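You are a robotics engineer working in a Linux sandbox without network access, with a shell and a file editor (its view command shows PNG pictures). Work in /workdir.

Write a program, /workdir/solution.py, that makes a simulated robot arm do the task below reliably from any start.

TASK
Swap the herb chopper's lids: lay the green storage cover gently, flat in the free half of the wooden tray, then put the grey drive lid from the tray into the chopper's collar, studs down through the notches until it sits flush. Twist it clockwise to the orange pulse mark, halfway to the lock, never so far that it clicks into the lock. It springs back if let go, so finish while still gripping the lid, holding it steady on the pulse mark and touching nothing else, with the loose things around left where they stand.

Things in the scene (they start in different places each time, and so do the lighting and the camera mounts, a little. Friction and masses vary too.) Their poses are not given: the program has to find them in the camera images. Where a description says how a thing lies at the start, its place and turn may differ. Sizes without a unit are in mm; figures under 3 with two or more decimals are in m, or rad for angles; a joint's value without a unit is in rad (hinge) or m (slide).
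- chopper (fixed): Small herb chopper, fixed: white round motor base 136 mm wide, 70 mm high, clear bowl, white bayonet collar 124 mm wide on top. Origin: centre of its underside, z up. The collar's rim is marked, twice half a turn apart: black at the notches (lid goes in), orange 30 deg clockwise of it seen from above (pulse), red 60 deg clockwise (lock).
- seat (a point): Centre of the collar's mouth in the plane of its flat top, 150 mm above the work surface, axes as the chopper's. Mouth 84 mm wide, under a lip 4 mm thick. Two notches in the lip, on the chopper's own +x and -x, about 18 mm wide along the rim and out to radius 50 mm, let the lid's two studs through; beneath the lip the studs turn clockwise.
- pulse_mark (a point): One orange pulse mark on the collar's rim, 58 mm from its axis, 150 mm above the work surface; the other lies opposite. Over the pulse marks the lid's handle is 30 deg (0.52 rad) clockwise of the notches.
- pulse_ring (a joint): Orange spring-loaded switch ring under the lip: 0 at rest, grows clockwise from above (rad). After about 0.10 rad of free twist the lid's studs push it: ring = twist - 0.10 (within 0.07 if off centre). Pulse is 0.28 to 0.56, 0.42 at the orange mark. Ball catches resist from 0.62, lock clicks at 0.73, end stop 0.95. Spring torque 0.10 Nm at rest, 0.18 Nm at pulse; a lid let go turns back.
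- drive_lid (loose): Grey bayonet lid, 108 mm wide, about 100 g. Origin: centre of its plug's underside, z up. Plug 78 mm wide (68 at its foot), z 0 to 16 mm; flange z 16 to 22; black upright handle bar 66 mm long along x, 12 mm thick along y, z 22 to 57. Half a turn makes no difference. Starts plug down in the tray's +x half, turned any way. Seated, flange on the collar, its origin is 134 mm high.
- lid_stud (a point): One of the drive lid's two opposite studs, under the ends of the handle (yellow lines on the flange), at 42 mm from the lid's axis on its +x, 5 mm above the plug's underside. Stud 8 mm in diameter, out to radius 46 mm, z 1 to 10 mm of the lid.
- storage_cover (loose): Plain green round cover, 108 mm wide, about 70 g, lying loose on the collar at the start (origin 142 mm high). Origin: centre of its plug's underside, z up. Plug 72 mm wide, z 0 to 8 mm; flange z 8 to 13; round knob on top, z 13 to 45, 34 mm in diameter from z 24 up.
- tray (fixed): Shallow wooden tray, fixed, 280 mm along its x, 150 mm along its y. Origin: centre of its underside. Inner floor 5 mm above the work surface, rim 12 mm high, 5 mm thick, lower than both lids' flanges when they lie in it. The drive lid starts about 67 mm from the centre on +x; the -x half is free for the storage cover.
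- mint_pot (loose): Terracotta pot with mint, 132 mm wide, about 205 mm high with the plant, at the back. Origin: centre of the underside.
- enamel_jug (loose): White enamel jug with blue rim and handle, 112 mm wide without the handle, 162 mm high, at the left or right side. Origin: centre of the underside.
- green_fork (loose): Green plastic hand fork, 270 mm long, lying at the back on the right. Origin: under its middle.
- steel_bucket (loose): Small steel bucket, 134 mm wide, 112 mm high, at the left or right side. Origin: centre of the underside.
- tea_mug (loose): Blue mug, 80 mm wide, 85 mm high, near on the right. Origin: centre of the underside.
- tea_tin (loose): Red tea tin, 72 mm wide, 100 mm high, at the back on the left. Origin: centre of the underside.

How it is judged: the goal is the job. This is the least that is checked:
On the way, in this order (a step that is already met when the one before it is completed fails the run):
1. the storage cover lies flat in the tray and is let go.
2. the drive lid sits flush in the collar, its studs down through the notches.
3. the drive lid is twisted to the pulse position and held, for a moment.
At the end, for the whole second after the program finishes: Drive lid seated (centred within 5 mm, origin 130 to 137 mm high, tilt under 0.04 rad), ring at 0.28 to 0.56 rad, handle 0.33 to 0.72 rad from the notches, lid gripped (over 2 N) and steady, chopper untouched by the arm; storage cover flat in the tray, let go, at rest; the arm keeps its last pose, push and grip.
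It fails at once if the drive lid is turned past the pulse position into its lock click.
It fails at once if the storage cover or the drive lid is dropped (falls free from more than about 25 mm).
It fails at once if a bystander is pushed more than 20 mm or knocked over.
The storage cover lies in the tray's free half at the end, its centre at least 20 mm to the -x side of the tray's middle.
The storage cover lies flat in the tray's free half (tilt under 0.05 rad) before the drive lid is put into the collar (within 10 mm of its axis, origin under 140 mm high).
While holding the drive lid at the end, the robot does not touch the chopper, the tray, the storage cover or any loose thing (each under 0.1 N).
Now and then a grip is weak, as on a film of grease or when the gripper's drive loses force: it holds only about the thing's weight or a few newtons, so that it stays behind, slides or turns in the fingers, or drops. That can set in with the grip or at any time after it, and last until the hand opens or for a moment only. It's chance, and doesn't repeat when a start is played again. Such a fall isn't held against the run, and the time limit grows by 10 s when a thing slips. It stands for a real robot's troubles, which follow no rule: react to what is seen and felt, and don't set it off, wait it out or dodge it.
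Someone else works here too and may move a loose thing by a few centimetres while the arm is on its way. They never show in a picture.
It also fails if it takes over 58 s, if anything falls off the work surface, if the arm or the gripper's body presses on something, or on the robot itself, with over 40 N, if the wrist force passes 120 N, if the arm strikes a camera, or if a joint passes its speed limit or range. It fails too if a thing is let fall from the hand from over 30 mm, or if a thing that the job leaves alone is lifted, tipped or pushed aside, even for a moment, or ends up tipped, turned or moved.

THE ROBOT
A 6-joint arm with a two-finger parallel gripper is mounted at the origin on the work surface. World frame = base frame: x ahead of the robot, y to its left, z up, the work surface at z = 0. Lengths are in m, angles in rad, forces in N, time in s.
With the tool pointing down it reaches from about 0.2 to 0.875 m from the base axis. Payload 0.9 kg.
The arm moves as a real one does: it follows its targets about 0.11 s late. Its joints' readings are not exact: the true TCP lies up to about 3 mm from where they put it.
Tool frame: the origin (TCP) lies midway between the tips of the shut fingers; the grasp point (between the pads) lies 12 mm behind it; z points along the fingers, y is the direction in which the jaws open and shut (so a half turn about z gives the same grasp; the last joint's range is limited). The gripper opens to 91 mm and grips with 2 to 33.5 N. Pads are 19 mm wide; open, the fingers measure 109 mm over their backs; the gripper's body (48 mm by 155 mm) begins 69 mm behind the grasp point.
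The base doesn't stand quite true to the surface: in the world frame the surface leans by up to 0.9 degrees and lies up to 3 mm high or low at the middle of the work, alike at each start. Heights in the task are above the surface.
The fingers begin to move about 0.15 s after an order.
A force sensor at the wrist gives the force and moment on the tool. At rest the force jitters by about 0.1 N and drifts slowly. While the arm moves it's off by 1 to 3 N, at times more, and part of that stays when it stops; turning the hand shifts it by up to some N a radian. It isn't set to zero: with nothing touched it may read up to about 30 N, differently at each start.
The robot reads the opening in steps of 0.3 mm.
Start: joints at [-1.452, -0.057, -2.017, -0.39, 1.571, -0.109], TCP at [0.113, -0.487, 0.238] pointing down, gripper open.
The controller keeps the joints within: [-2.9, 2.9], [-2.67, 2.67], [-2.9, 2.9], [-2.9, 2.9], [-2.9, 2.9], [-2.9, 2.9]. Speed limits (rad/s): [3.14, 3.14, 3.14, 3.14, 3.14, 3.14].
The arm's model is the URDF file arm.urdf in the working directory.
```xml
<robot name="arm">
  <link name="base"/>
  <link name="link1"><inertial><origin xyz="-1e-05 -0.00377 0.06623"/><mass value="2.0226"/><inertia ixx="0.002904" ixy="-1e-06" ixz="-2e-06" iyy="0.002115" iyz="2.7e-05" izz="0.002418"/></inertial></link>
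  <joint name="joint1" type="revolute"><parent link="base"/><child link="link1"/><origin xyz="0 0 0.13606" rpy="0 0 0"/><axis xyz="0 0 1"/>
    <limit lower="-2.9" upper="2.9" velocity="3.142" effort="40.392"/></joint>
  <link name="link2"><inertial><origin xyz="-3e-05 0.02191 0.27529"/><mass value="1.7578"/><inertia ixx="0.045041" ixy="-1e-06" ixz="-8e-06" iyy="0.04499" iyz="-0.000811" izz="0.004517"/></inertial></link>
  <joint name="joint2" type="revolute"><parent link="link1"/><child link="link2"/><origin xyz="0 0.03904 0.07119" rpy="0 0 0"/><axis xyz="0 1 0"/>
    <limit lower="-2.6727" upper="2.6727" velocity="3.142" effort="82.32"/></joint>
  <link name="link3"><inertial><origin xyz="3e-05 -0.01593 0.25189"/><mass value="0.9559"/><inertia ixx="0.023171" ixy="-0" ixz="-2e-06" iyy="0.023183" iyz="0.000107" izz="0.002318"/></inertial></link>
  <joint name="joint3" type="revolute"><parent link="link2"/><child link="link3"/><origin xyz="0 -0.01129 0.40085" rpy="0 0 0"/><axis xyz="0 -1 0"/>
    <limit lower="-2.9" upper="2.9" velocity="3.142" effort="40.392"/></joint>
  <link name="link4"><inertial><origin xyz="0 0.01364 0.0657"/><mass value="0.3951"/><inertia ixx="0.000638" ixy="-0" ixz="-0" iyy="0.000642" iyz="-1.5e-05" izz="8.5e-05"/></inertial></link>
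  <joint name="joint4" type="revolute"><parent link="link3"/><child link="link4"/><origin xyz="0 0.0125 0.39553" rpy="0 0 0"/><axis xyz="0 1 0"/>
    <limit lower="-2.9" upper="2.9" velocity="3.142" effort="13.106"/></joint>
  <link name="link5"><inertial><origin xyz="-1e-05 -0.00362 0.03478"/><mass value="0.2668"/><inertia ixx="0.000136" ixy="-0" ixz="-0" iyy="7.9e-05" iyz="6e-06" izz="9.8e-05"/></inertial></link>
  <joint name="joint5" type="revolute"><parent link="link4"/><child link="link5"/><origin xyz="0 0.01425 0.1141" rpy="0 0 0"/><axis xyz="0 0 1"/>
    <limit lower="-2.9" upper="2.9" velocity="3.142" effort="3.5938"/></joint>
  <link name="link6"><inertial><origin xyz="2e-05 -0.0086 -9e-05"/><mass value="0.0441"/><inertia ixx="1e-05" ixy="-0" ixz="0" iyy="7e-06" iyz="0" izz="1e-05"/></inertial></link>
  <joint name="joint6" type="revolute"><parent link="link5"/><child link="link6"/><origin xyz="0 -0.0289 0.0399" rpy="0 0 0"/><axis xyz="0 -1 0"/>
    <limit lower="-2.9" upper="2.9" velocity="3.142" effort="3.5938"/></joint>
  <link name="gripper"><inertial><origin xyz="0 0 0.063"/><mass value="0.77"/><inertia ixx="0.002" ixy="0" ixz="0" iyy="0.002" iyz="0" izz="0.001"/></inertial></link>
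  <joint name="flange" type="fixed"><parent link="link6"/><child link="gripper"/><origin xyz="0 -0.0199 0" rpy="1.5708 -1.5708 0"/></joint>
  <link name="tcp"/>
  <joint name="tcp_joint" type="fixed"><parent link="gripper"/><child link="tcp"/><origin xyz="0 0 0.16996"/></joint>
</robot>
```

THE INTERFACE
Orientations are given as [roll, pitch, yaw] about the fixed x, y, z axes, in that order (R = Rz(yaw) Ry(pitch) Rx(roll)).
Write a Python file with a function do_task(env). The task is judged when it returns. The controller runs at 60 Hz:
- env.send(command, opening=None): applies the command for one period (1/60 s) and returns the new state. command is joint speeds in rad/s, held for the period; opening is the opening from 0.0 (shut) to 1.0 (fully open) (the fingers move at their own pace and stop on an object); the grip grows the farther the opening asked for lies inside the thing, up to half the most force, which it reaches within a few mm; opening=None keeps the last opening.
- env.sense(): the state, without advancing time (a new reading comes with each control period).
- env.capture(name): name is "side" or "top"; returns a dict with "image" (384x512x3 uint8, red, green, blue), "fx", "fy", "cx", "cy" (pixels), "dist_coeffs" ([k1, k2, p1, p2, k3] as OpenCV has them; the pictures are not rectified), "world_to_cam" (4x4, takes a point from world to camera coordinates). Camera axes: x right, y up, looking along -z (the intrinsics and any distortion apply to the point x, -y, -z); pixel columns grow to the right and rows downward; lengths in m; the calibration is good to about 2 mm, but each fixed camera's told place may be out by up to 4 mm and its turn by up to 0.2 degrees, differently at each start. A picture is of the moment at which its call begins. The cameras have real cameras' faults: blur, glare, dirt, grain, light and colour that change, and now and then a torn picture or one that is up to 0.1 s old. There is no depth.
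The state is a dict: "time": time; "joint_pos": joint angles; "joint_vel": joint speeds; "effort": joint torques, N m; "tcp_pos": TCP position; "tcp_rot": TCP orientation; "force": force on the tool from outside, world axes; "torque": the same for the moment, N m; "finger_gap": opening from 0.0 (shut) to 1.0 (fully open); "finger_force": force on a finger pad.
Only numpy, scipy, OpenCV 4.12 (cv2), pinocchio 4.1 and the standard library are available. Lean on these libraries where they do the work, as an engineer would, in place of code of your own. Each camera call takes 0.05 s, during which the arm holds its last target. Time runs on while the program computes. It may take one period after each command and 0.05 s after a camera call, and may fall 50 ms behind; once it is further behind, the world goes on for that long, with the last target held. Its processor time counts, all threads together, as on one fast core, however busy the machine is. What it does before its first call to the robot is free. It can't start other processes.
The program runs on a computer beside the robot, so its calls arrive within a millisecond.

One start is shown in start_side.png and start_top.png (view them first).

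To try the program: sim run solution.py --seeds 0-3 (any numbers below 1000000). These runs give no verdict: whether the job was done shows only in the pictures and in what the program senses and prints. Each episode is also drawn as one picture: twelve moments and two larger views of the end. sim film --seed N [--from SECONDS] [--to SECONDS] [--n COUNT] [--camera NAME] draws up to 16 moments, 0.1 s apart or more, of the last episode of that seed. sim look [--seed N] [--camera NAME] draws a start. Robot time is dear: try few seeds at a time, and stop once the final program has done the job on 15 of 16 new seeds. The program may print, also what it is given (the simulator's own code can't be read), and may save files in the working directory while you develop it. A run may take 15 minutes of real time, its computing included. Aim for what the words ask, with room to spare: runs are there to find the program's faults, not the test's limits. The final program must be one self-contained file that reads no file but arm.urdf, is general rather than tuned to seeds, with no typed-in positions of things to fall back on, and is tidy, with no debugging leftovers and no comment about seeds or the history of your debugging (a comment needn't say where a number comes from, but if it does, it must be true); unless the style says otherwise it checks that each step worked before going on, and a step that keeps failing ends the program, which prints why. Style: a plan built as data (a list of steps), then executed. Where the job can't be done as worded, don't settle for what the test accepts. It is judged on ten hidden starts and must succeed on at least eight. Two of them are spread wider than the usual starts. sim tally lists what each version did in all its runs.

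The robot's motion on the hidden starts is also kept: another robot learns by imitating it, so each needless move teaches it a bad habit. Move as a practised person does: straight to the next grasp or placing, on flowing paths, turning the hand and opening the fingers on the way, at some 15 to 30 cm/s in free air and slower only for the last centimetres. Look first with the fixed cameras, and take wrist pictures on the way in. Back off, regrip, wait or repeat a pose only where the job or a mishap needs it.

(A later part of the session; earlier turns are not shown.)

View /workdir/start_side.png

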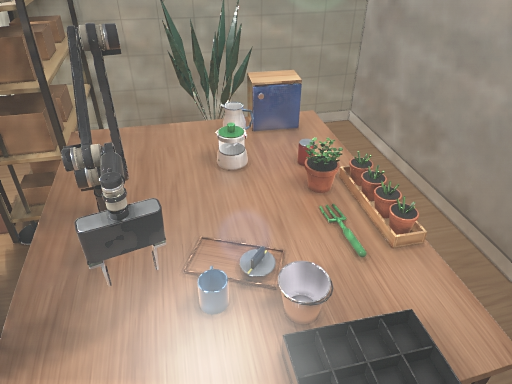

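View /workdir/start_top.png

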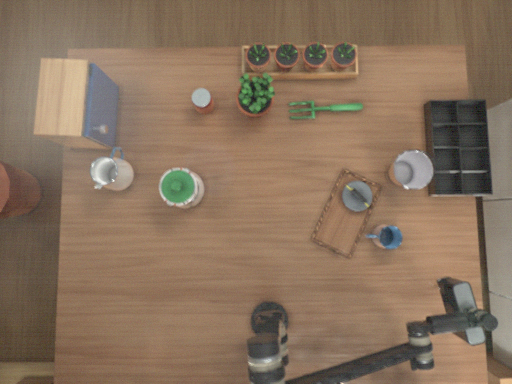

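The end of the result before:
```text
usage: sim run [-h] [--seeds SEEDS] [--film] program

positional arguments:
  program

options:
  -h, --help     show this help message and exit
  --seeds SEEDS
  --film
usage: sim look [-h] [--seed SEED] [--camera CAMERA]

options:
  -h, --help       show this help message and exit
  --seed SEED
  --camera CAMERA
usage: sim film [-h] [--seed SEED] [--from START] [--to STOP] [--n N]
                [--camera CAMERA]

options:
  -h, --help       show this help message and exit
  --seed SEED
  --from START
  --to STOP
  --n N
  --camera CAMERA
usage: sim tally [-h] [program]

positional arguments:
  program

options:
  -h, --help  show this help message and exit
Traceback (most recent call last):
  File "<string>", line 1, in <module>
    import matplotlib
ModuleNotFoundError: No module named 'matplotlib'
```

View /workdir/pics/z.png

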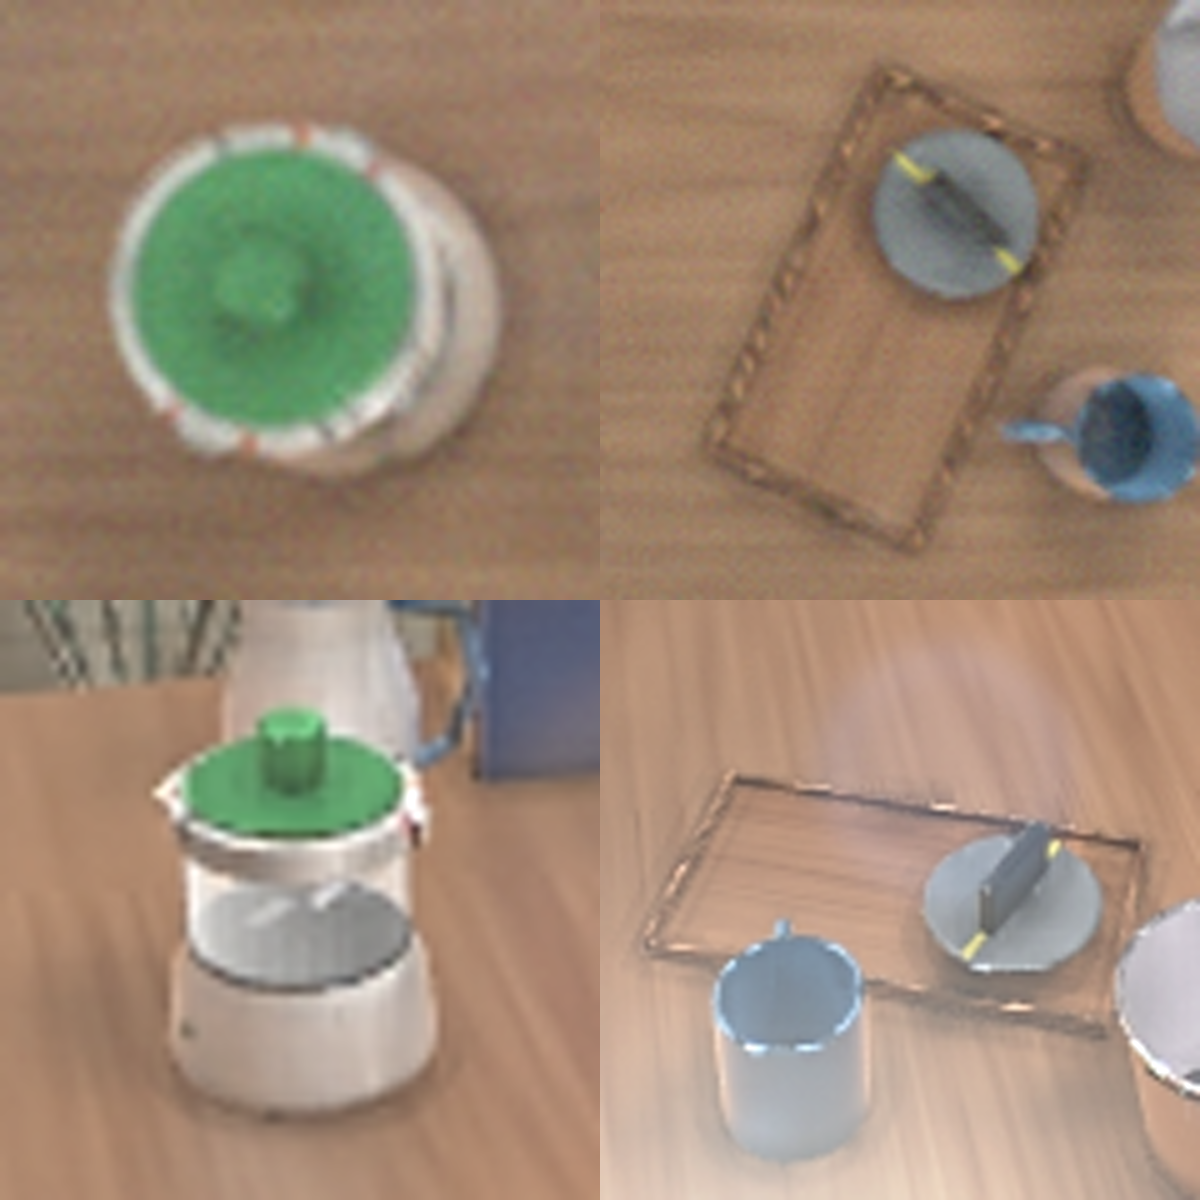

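```bash
cd /workdir; mkdir -p data; cat > grab.py <<'E'
import pickle,time,os
def do_task(env):
    d={'top':[env.capture('top') for _ in range(8)],'side':[env.capture('side') for _ in range(6)],'s':env.sense()}
    n=len(os.listdir('data'))
    f='data/%d_%d.pkl'%(time.time()*1000,os.getpid())
    pickle.dump(d,open(f,'wb')); print(f)
    for k in ('top','side'): print({a:b for a,b in d[k][0].items() if a!='image'})
    print(d['s'])
E
time sim run grab.py --seeds 0-1; ls pics data
```

```text
seed 0: ran (2.0 s)
  peaks (forces smoothed over 0.04 s; joint_speed as a share of its limit): {'wrist_N': 0.12, 'joint_speed': 0.0}
  printed:
    data/1799187594648_937.pkl
    {'fx': 391.672, 'fy': 391.672, 'cx': 253.02800000000002, 'cy': 173.652, 'dist_coeffs': array([0., 0., 0., 0., 0.]), 'world_to_cam': array([[-0.00593216, -0.99997748,  0.00313842,  0.0290489 ],
           [ 0.99322524, -0.00552781,  0.11607357, -0.5312247 ],
           [-0.11605361,  0.00380572,  0.99323566, -1.34674509],
           [ 0.        ,  0.        ,  0.        ,  1.        ]])}
    {'fx': 382.64000000000004, 'fy': 382.64000000000004, 'cx': 258.7, 'cy': 170.06, 'dist_coeffs': array([ 0.16, -0.22,  0.  ,  0.  ,  0.  ]), 'world_to_cam': array([[ 0.97037106, -0.24114162,  0.01518974, -0.50474235],
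           [ 0.11495857,  0.51606806,  0.84879814, -0.17010082],
           [-0.21251949, -0.82190296,  0.5284988 , -1.32687229],
           [ 0.        ,  0.        ,  0.        ,  1.        ]])}
    {'time': 0.7, 'joint_pos': array([-1.45088389, -0.05489306, -2.01999874, -0.38686401,  1.57372153,
           -0.10929768]), 'joint_vel': array([ 0.00071453, -0.00111318,  0.00080711,  0.00096054,  0.00076455,
            0.00015132]), 'effort': array([-4.88554105e-02, -8.47339763e+00,  9.35659669e+00, -1.96759302e+00,
           -1.75210328e-02,  1.61688263e-04]), 'tcp_pos': array([ 0.11402451, -0.48539741,  0.23564564]), 'tcp_rot': array([-3.13787275,  0.00708183, -1.34158393]), 'force': array([  6.62816981,  13.15863368, -22.12066967]), 'torque': array([ 0.4583386 , -0.01557444,  0.12171336]), 'finger_force': 0.0, 'finger_gap': 0.99986839219127}
seed 1: ran (2.0 s)
  peaks (forces smoothed over 0.04 s; joint_speed as a share of its limit): {'wrist_N': 0.12, 'joint_speed': 0.0}
  printed:
    data/1799187594895_939.pkl
    {'fx': 391.672, 'fy': 391.672, 'cx': 253.02800000000002, 'cy': 173.652, 'dist_coeffs': array([0., 0., 0., 0., 0.]), 'world_to_cam': array([[-2.04688152e-02, -9.99790473e-01,  1.95493452e-04,
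             4.77596796e-02],
           [ 9.92198225e-01, -2.02893260e-02,  1.23008235e-01,
            -5.26812561e-01],
           [-1.22978495e-01,  2.71180108e-03,  9.92405631e-01,
            -1.36799341e+00],
           [ 0.00000000e+00,  0.00000000e+00,  0.00000000e+00,
             1.00000000e+00]])}
    {'fx': 382.64000000000004, 'fy': 382.64000000000004, 'cx': 258.7, 'cy': 170.06, 'dist_coeffs': array([ 0.16, -0.22,  0.  ,  0.  ,  0.  ]), 'world_to_cam': array([[ 0.96576827, -0.2588828 , -0.01647269, -0.49161596],
           [ 0.15275109,  0.51621895,  0.84272481, -0.19372029],
           [-0.20966344, -0.8163931 ,  0.53809251, -1.32573848],
           [ 0.        ,  0.        ,  0.        ,  1.        ]])}
    {'time': 0.7, 'joint_pos': array([-1.45088438, -0.05489493, -2.02000021, -0.38686501,  1.57372317,
           -0.10929784]), 'joint_vel': array([ 0.00119378,  0.00077303, -0.00031752,  0.00068919, -0.00012118,
            0.00097204]), 'effort': array([-4.34587843e-02, -8.46341335e+00,  9.35204040e+00, -1.96233849e+00,
           -1.49741095e-02,  6.86900467e-03]), 'tcp_pos': array([ 0.11402459, -0.48539704,  0.23564596]), 'tcp_rot': array([-3.13787128,  0.00708027, -1.34158425]), 'force': array([  2.04842721, -12.34708627,  -5.61848683]), 'torque': array([ 0.02166221, -0.01260488,  0.04986555]), 'finger_force': 0.0, 'finger_gap': 0.99986839219127}
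2 run
data:
1799187594648_937.pkl
1799187594895_939.pkl

pics:
z.png

real	0m7.050s
user	0m0.028s
sys	0m0.009s
```

```bash
cd /workdir; sed -i '/print({a/d;/print(d\[/d' grab.py; mv data/*937.pkl data/s0.pkl; mv data/*939.pkl data/s1.pkl; sim run grab.py --seeds 2-23 > g.log; python3 - <<'E'
import re,os
t=open('g.log').read()
for s,f in re.findall(r'seed (\d+):.*?(data/\S+pkl)',t,re.S): os.rename(f,f'data/s{s}.pkl')
import pickle,cv2,numpy as np
for cam in('top','side'):
  for b in (0,12):
    ims=[pickle.load(open(f'data/s{s}.pkl','rb'))[cam][0]['image'][...,::-1] for s in range(b,b+12)]
    cv2.imwrite(f'pics/{cam}{b}.png',np.vstack([np.hstack(ims[i:i+3]) for i in range(0,12,3)]))
E
tail -5 g.log; ls pics
```

View /workdir/pics/top0.png

View /workdir/pics/top12.png

View /workdir/pics/side0.png

```text
seed 23: ran (2.0 s)
  peaks (forces smoothed over 0.04 s; joint_speed as a share of its limit): {'wrist_N': 0.12, 'joint_speed': 0.0}
  printed:
    data/1799187651533_18447.pkl
22 run
side0.png
side12.png
top0.png
top12.png
z.png
```

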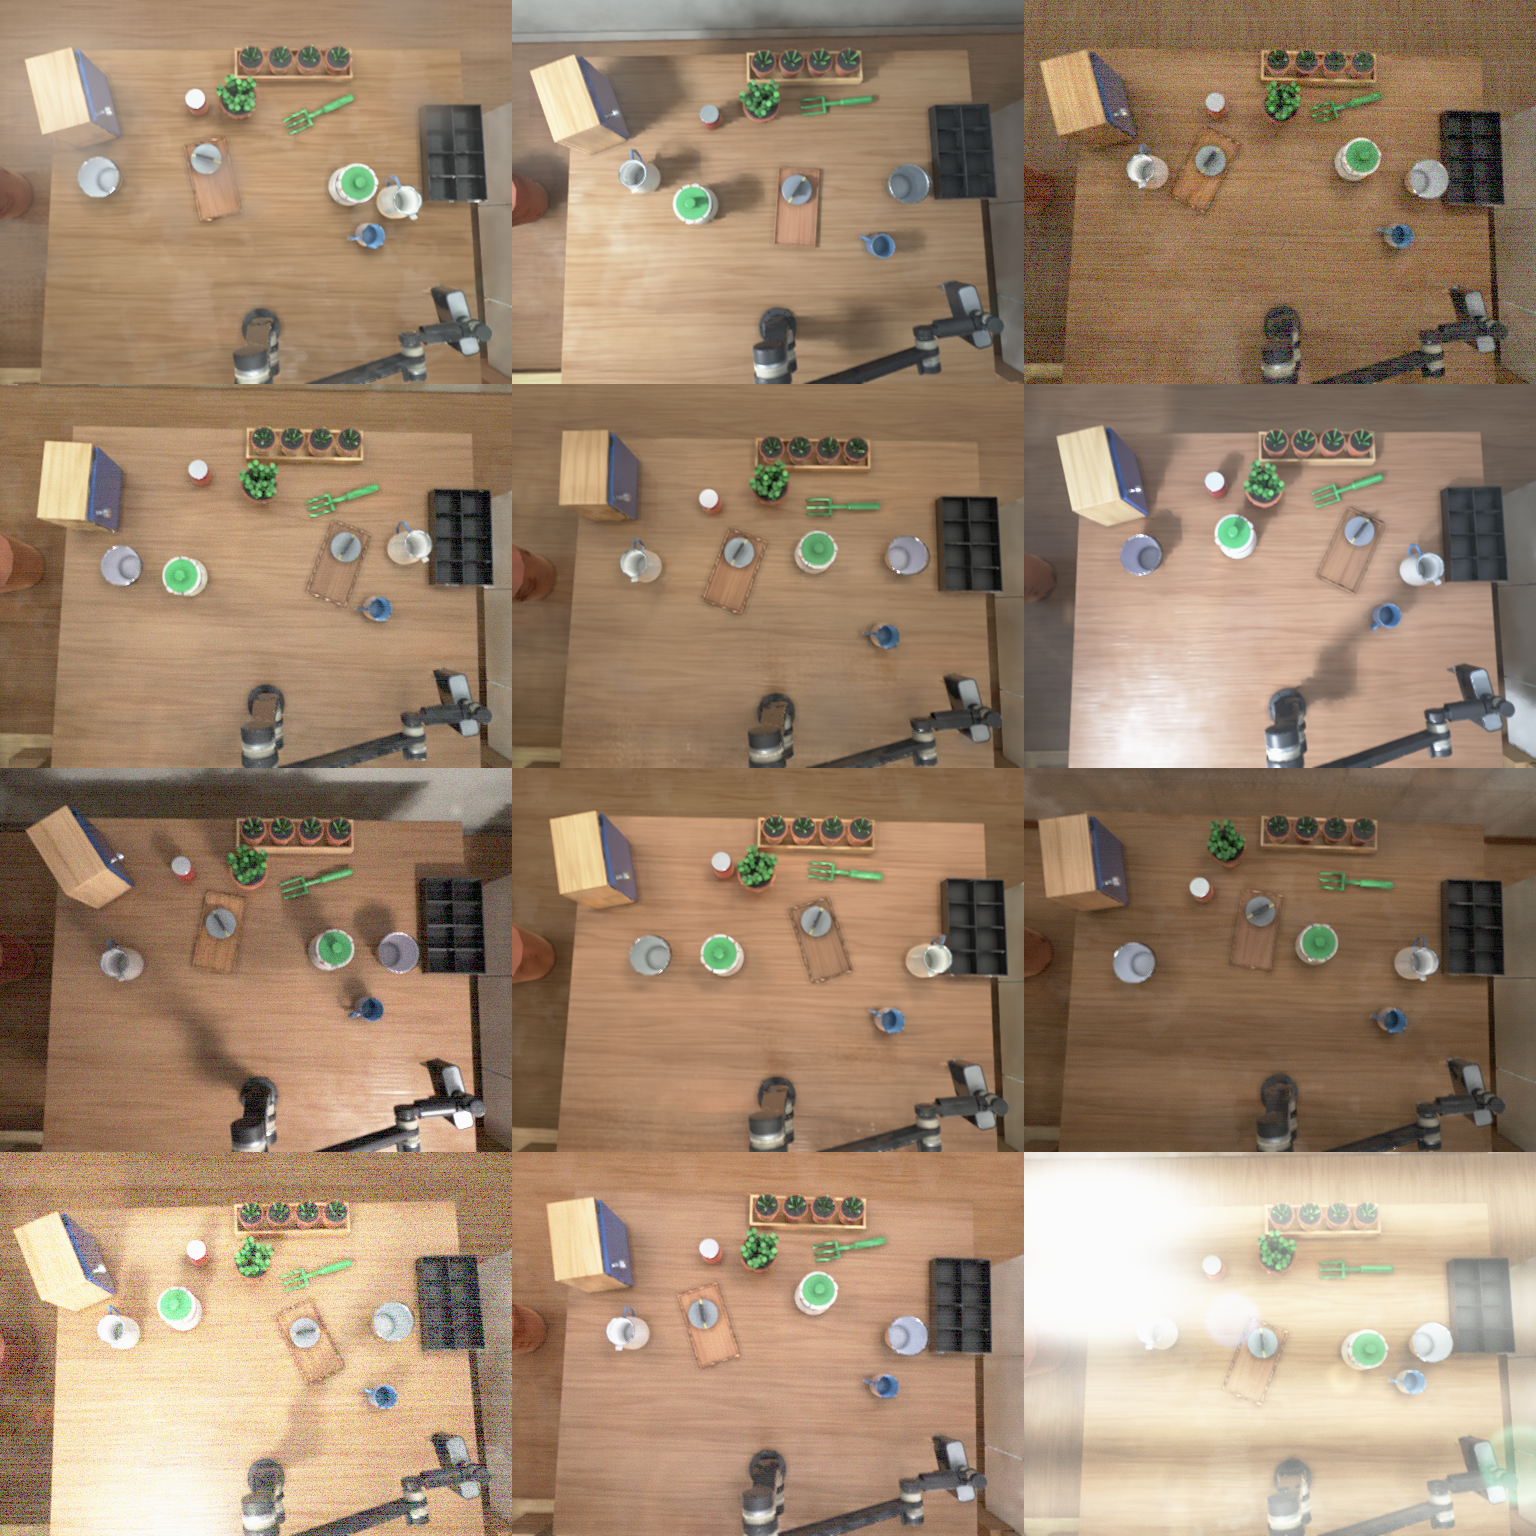

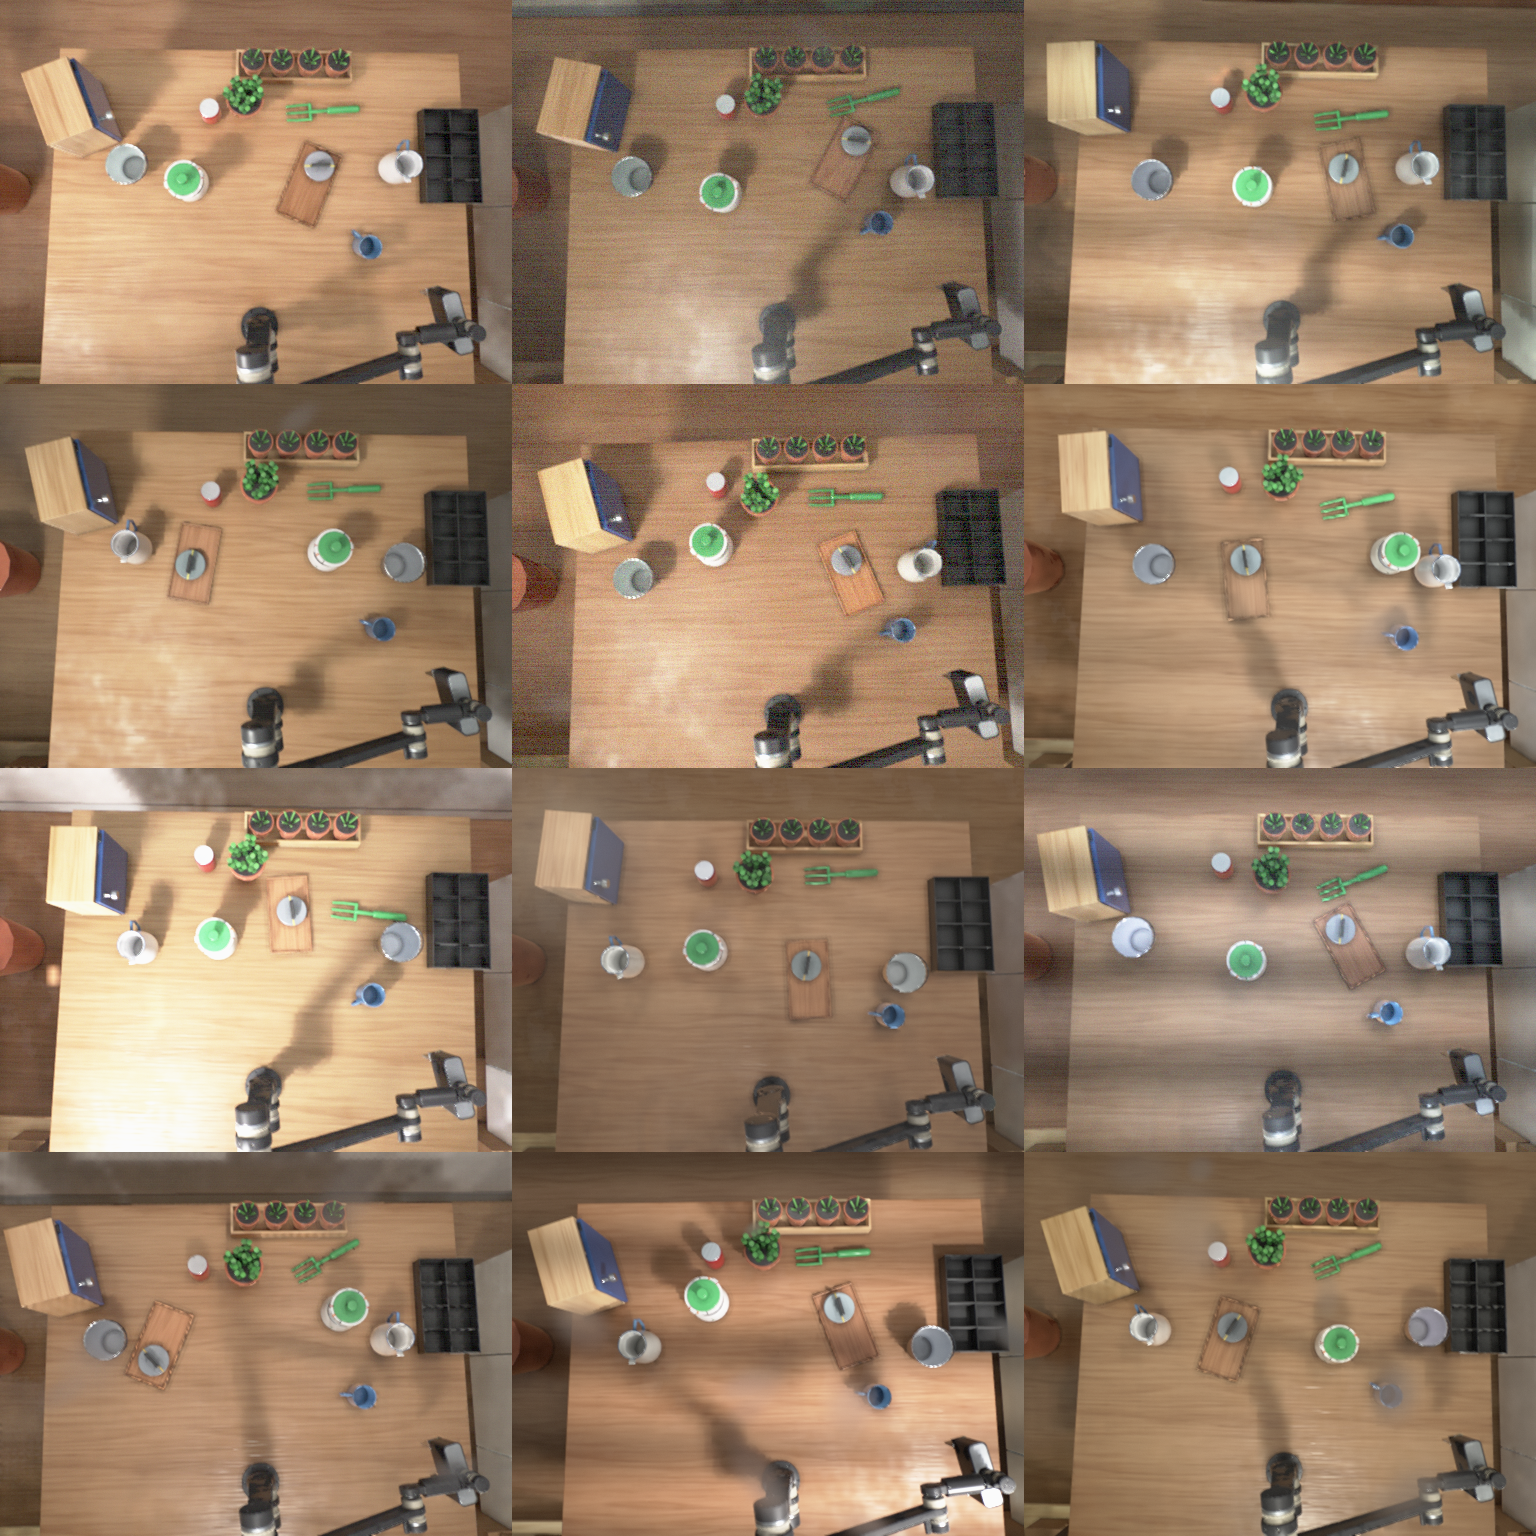

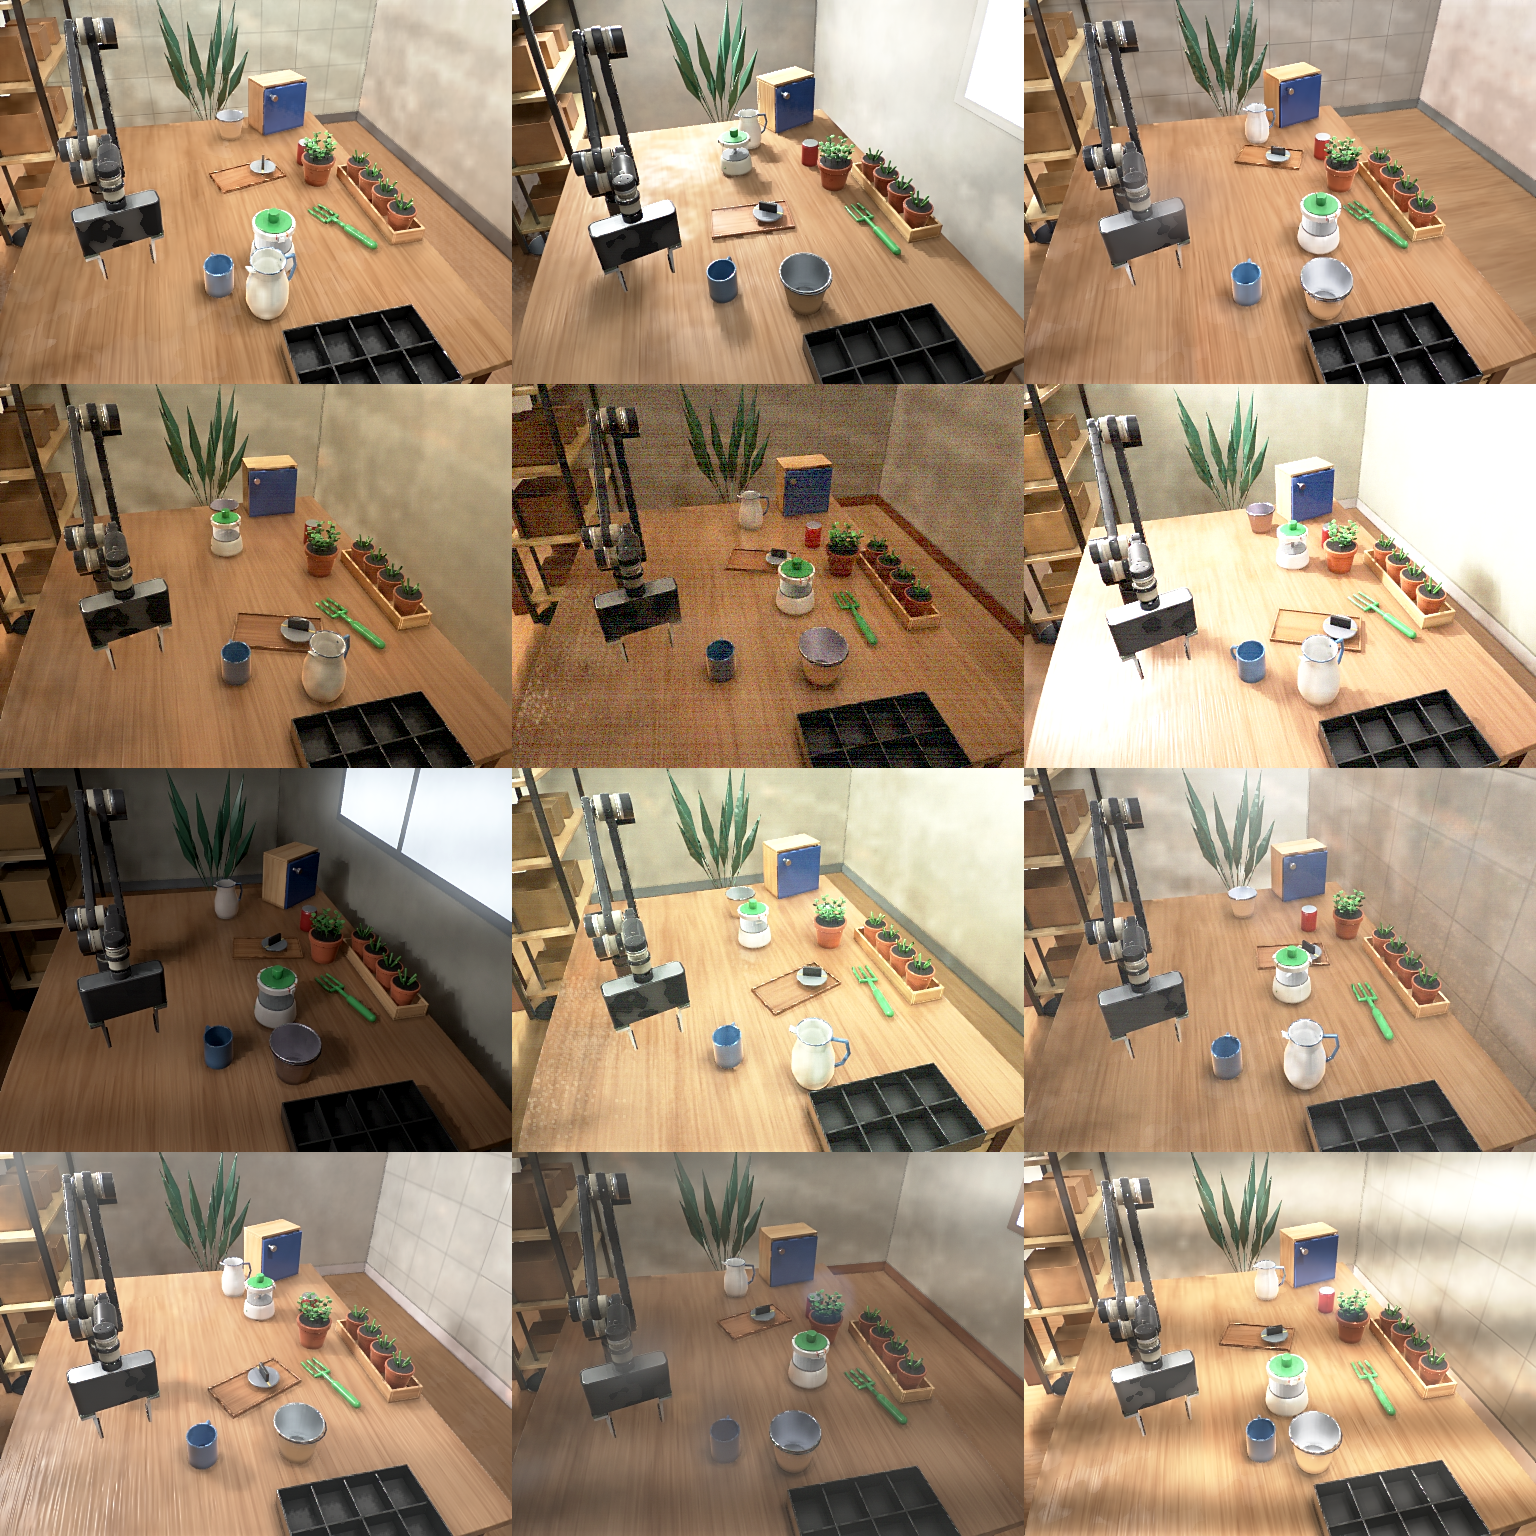

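```bash
cd /workdir; cat > u.py <<'E'
import pickle,cv2,numpy as np
def load(s): return pickle.load(open(f'data/s{s}.pkl','rb'))
def proj(c,P):
    P=np.asarray(P,float);T=c['world_to_cam'];q=P@T[:3,:3].T+T[:3,3]
    x=q[...,0]/-q[...,2];y=q[...,1]/q[...,2];r=x*x+y*y;k=c['dist_coeffs'];f=1+k[0]*r+k[1]*r*r
    return np.stack([c['fx']*x*f+c['cx'],c['fy']*y*f+c['cy']],-1)
def rect(c,im,x,y,z,h,n):
    g=np.linspace(h,-h,n);X,Y=np.meshgrid(x+g,y+g,indexing='ij')
    uv=proj(c,np.stack([X,Y,X*0+z],-1)).astype('f4')
    return cv2.remap(im,uv[...,0],uv[...,1],cv2.INTER_CUBIC)
def avg(l): return np.mean([c['image'] for c in l],0).astype('f4')
def sheet(ims,w,f):
    ims=list(ims)
    while len(ims)%w: ims.append(ims[0]*0)
    cv2.imwrite(f,np.clip(np.vstack([np.hstack(ims[i:i+w]) for i in range(0,len(ims),w)]),0,255).astype('u1')[...,::-1])
def back(c,u,v,z):
    T=np.linalg.inv(c['world_to_cam']);d=T[:3,:3]@[(u-c['cx'])/c['fx'],-(v-c['cy'])/c['fy'],-1]
    return T[:3,3]+d*(z-T[2,3])/d[2]
LID=[(206,158),(797,189),(1210,160),(346,547),(739,552),(1359,531),(220,924),(816,922),(1260,911),(304,1333),(703,1314),(1262,1343),(319,165),(856,141),(1344,168),(190,564),(846,560),(1246,560),(291,911),(806,966),(1340,929),(153,1360),(839,1307),(1232,1327)]
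COV=[(358,182),(692,203),(1362,156),(180,576),(818,549),(1234,533),(335,947),(719,953),(1319,943),(176,1305),(818,1290),(1369,1348),(183,179),(718,192),(1252,186),(335,547),(708,541),(1402,550),(214,937),(703,948),(1245,960),(349,1306),(703,1295),(1340,1343)]
E
python3 - <<'E'
from u import *
A=[];B=[]
for s in range(24):
    d=load(s);c=d['top'][0];im=avg(d['top'])
    p=back(c,LID[s][0]%512,LID[s][1]%384,.027);q=back(c,COV[s][0]%512,COV[s][1]%384,.155)
    print(s,p.round(3),q.round(3),np.linalg.inv(c['world_to_cam'])[:3,3].round(3),[round(float(np.abs(f['image']-im).mean()),1) for f in d['top']],[round(f['image'].mean()) for f in d['top']])
    A.append(rect(c,im,p[0],p[1],.012,.22,300));B.append(rect(c,im,q[0],q[1],.15,.085,300))
sheet(A,6,'pics/a.png');sheet(B,6,'pics/b.png')
E
```

View /workdir/pics/a.png

View /workdir/pics/b.png

```text
0 [0.589 0.192 0.027] [ 0.488 -0.309  0.155] [0.372 0.031 1.399] [0.6, 0.6, 0.6, 0.6, 0.6, 0.6, 0.6, 0.6] [138, 138, 138, 138, 138, 138, 138, 138]
1 [ 0.471 -0.076  0.027] [0.422 0.275 0.155] [0.355 0.041 1.422] [0.7, 0.7, 0.7, 0.7, 0.7, 0.7, 0.7, 0.7] [132, 132, 132, 132, 132, 132, 132, 132]
2 [0.578 0.266 0.027] [ 0.58  -0.253  0.155] [0.365 0.058 1.427] [11.3, 11.5, 11.3, 11.4, 11.5, 11.4, 11.5, 11.4] [105, 105, 105, 104, 105, 105, 105, 105]
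3 [ 0.557 -0.279  0.027] [0.433 0.288 0.155] [0.379 0.042 1.426] [3.4, 3.4, 3.4, 3.4, 3.4, 3.4, 3.4, 3.4] [129, 129, 129, 129, 129, 129, 129, 129]
4 [0.557 0.143 0.027] [ 0.552 -0.125  0.155] [0.358 0.029 1.424] [3.0, 4.0, 2.8, 3.4, 3.4, 2.7, 4.0, 3.1] [113, 114, 114, 113, 115, 113, 115, 114]
5 [ 0.613 -0.268  0.027] [0.589 0.169 0.155] [0.366 0.053 1.412] [0.6, 0.6, 0.6, 0.6, 0.6, 0.6, 0.6, 0.6] [143, 143, 143, 143, 143, 143, 143, 143]
6 [0.597 0.144 0.027] [ 0.507 -0.239  0.155] [0.394 0.026 1.414] [6.7, 7.0, 6.6, 6.8, 6.7, 6.6, 6.9, 6.7] [111, 110, 111, 111, 110, 111, 110, 110]
7 [ 0.606 -0.128  0.027] [0.474 0.197 0.155] [0.355 0.033 1.405] [0.8, 0.8, 0.7, 0.8, 0.8, 0.7, 0.9, 0.8] [123, 123, 123, 123, 123, 123, 123, 123]
8 [0.635 0.08  0.027] [ 0.512 -0.117  0.155] [0.386 0.051 1.417] [4.0, 4.9, 3.6, 4.3, 4.4, 3.6, 5.0, 4.0] [88, 87, 89, 88, 89, 89, 88, 89]
9 [ 0.507 -0.15   0.027] [0.597 0.284 0.155] [0.364 0.04  1.426] [12.8, 12.9, 12.9, 12.8, 12.9, 12.9, 13.0, 12.8] [174, 175, 175, 175, 175, 175, 174, 175]
10 [0.542 0.249 0.027] [ 0.619 -0.146  0.155] [0.392 0.035 1.431] [3.2, 3.2, 3.2, 3.2, 3.2, 3.2, 3.2, 3.2] [142, 142, 142, 142, 142, 142, 142, 142]
11 [0.467 0.103 0.027] [ 0.439 -0.252  0.155] [0.363 0.034 1.432] [12.8, 17.1, 11.6, 14.1, 14.1, 11.8, 17.0, 12.6] [210, 209, 206, 210, 203, 208, 206, 204]
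12 [ 0.561 -0.208  0.027] [0.495 0.256 0.155] [0.375 0.05  1.414] [2.3, 2.3, 2.3, 2.3, 2.3, 2.3, 2.3, 2.3] [138, 138, 138, 138, 138, 138, 138, 138]
13 [ 0.645 -0.29   0.027] [0.459 0.194 0.155] [0.39  0.038 1.427] [6.3, 6.3, 6.3, 6.4, 6.3, 6.3, 6.3, 6.3] [110, 109, 110, 109, 109, 109, 109, 110]
14 [ 0.532 -0.211  0.027] [0.454 0.109 0.155] [0.387 0.04  1.418] [9.6, 12.6, 8.5, 10.7, 10.7, 8.4, 12.6, 9.6] [125, 129, 124, 126, 126, 124, 128, 125]
15 [0.491 0.278 0.027] [ 0.542 -0.216  0.155] [0.362 0.046 1.426] [1.4, 1.4, 1.4, 1.4, 1.4, 1.4, 1.4, 1.4] [122, 122, 122, 122, 122, 122, 122, 122]
16 [ 0.524 -0.243  0.027] [0.582 0.23  0.155] [0.366 0.02  1.422] [6.9, 6.9, 6.8, 6.9, 6.9, 6.8, 6.9, 6.8] [131, 131, 131, 130, 131, 130, 131, 131]
17 [0.505 0.166 0.027] [ 0.537 -0.347  0.155] [0.395 0.053 1.412] [2.9, 3.7, 2.6, 3.2, 3.2, 2.6, 3.8, 2.9] [132, 131, 132, 131, 132, 132, 131, 132]
18 [ 0.621 -0.083  0.027] [0.507 0.176 0.155] [0.375 0.025 1.424] [1.5, 1.5, 1.5, 1.5, 1.5, 1.5, 1.5, 1.5] [164, 164, 164, 164, 164, 164, 164, 164]
19 [ 0.454 -0.122  0.027] [0.506 0.227 0.155] [0.387 0.033 1.423] [0.7, 0.7, 0.7, 0.7, 0.7, 0.7, 0.7, 0.7] [106, 106, 106, 106, 106, 106, 106, 106]
20 [ 0.562 -0.213  0.027] [0.444 0.123 0.155] [0.388 0.059 1.426] [15.3, 20.5, 13.7, 17.0, 16.4, 13.9, 19.9, 14.9] [127, 126, 123, 128, 120, 125, 122, 121]
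21 [0.428 0.372 0.027] [ 0.587 -0.291  0.155] [0.387 0.058 1.409] [1.2, 1.3, 1.2, 1.2, 1.2, 1.2, 1.3, 1.2] [118, 118, 118, 118, 118, 118, 118, 118]
22 [ 0.59  -0.215  0.027] [0.613 0.245 0.155] [0.361 0.03  1.398] [10.0, 13.5, 9.1, 11.2, 10.9, 9.1, 13.1, 9.9] [119, 117, 117, 119, 114, 118, 114, 115]
23 [0.504 0.196 0.027] [ 0.447 -0.172  0.155] [0.378 0.046 1.433] [0.6, 0.6, 0.6, 0.6, 0.6, 0.6, 0.6, 0.6] [111, 111, 111, 111, 111, 111, 111, 111]
```

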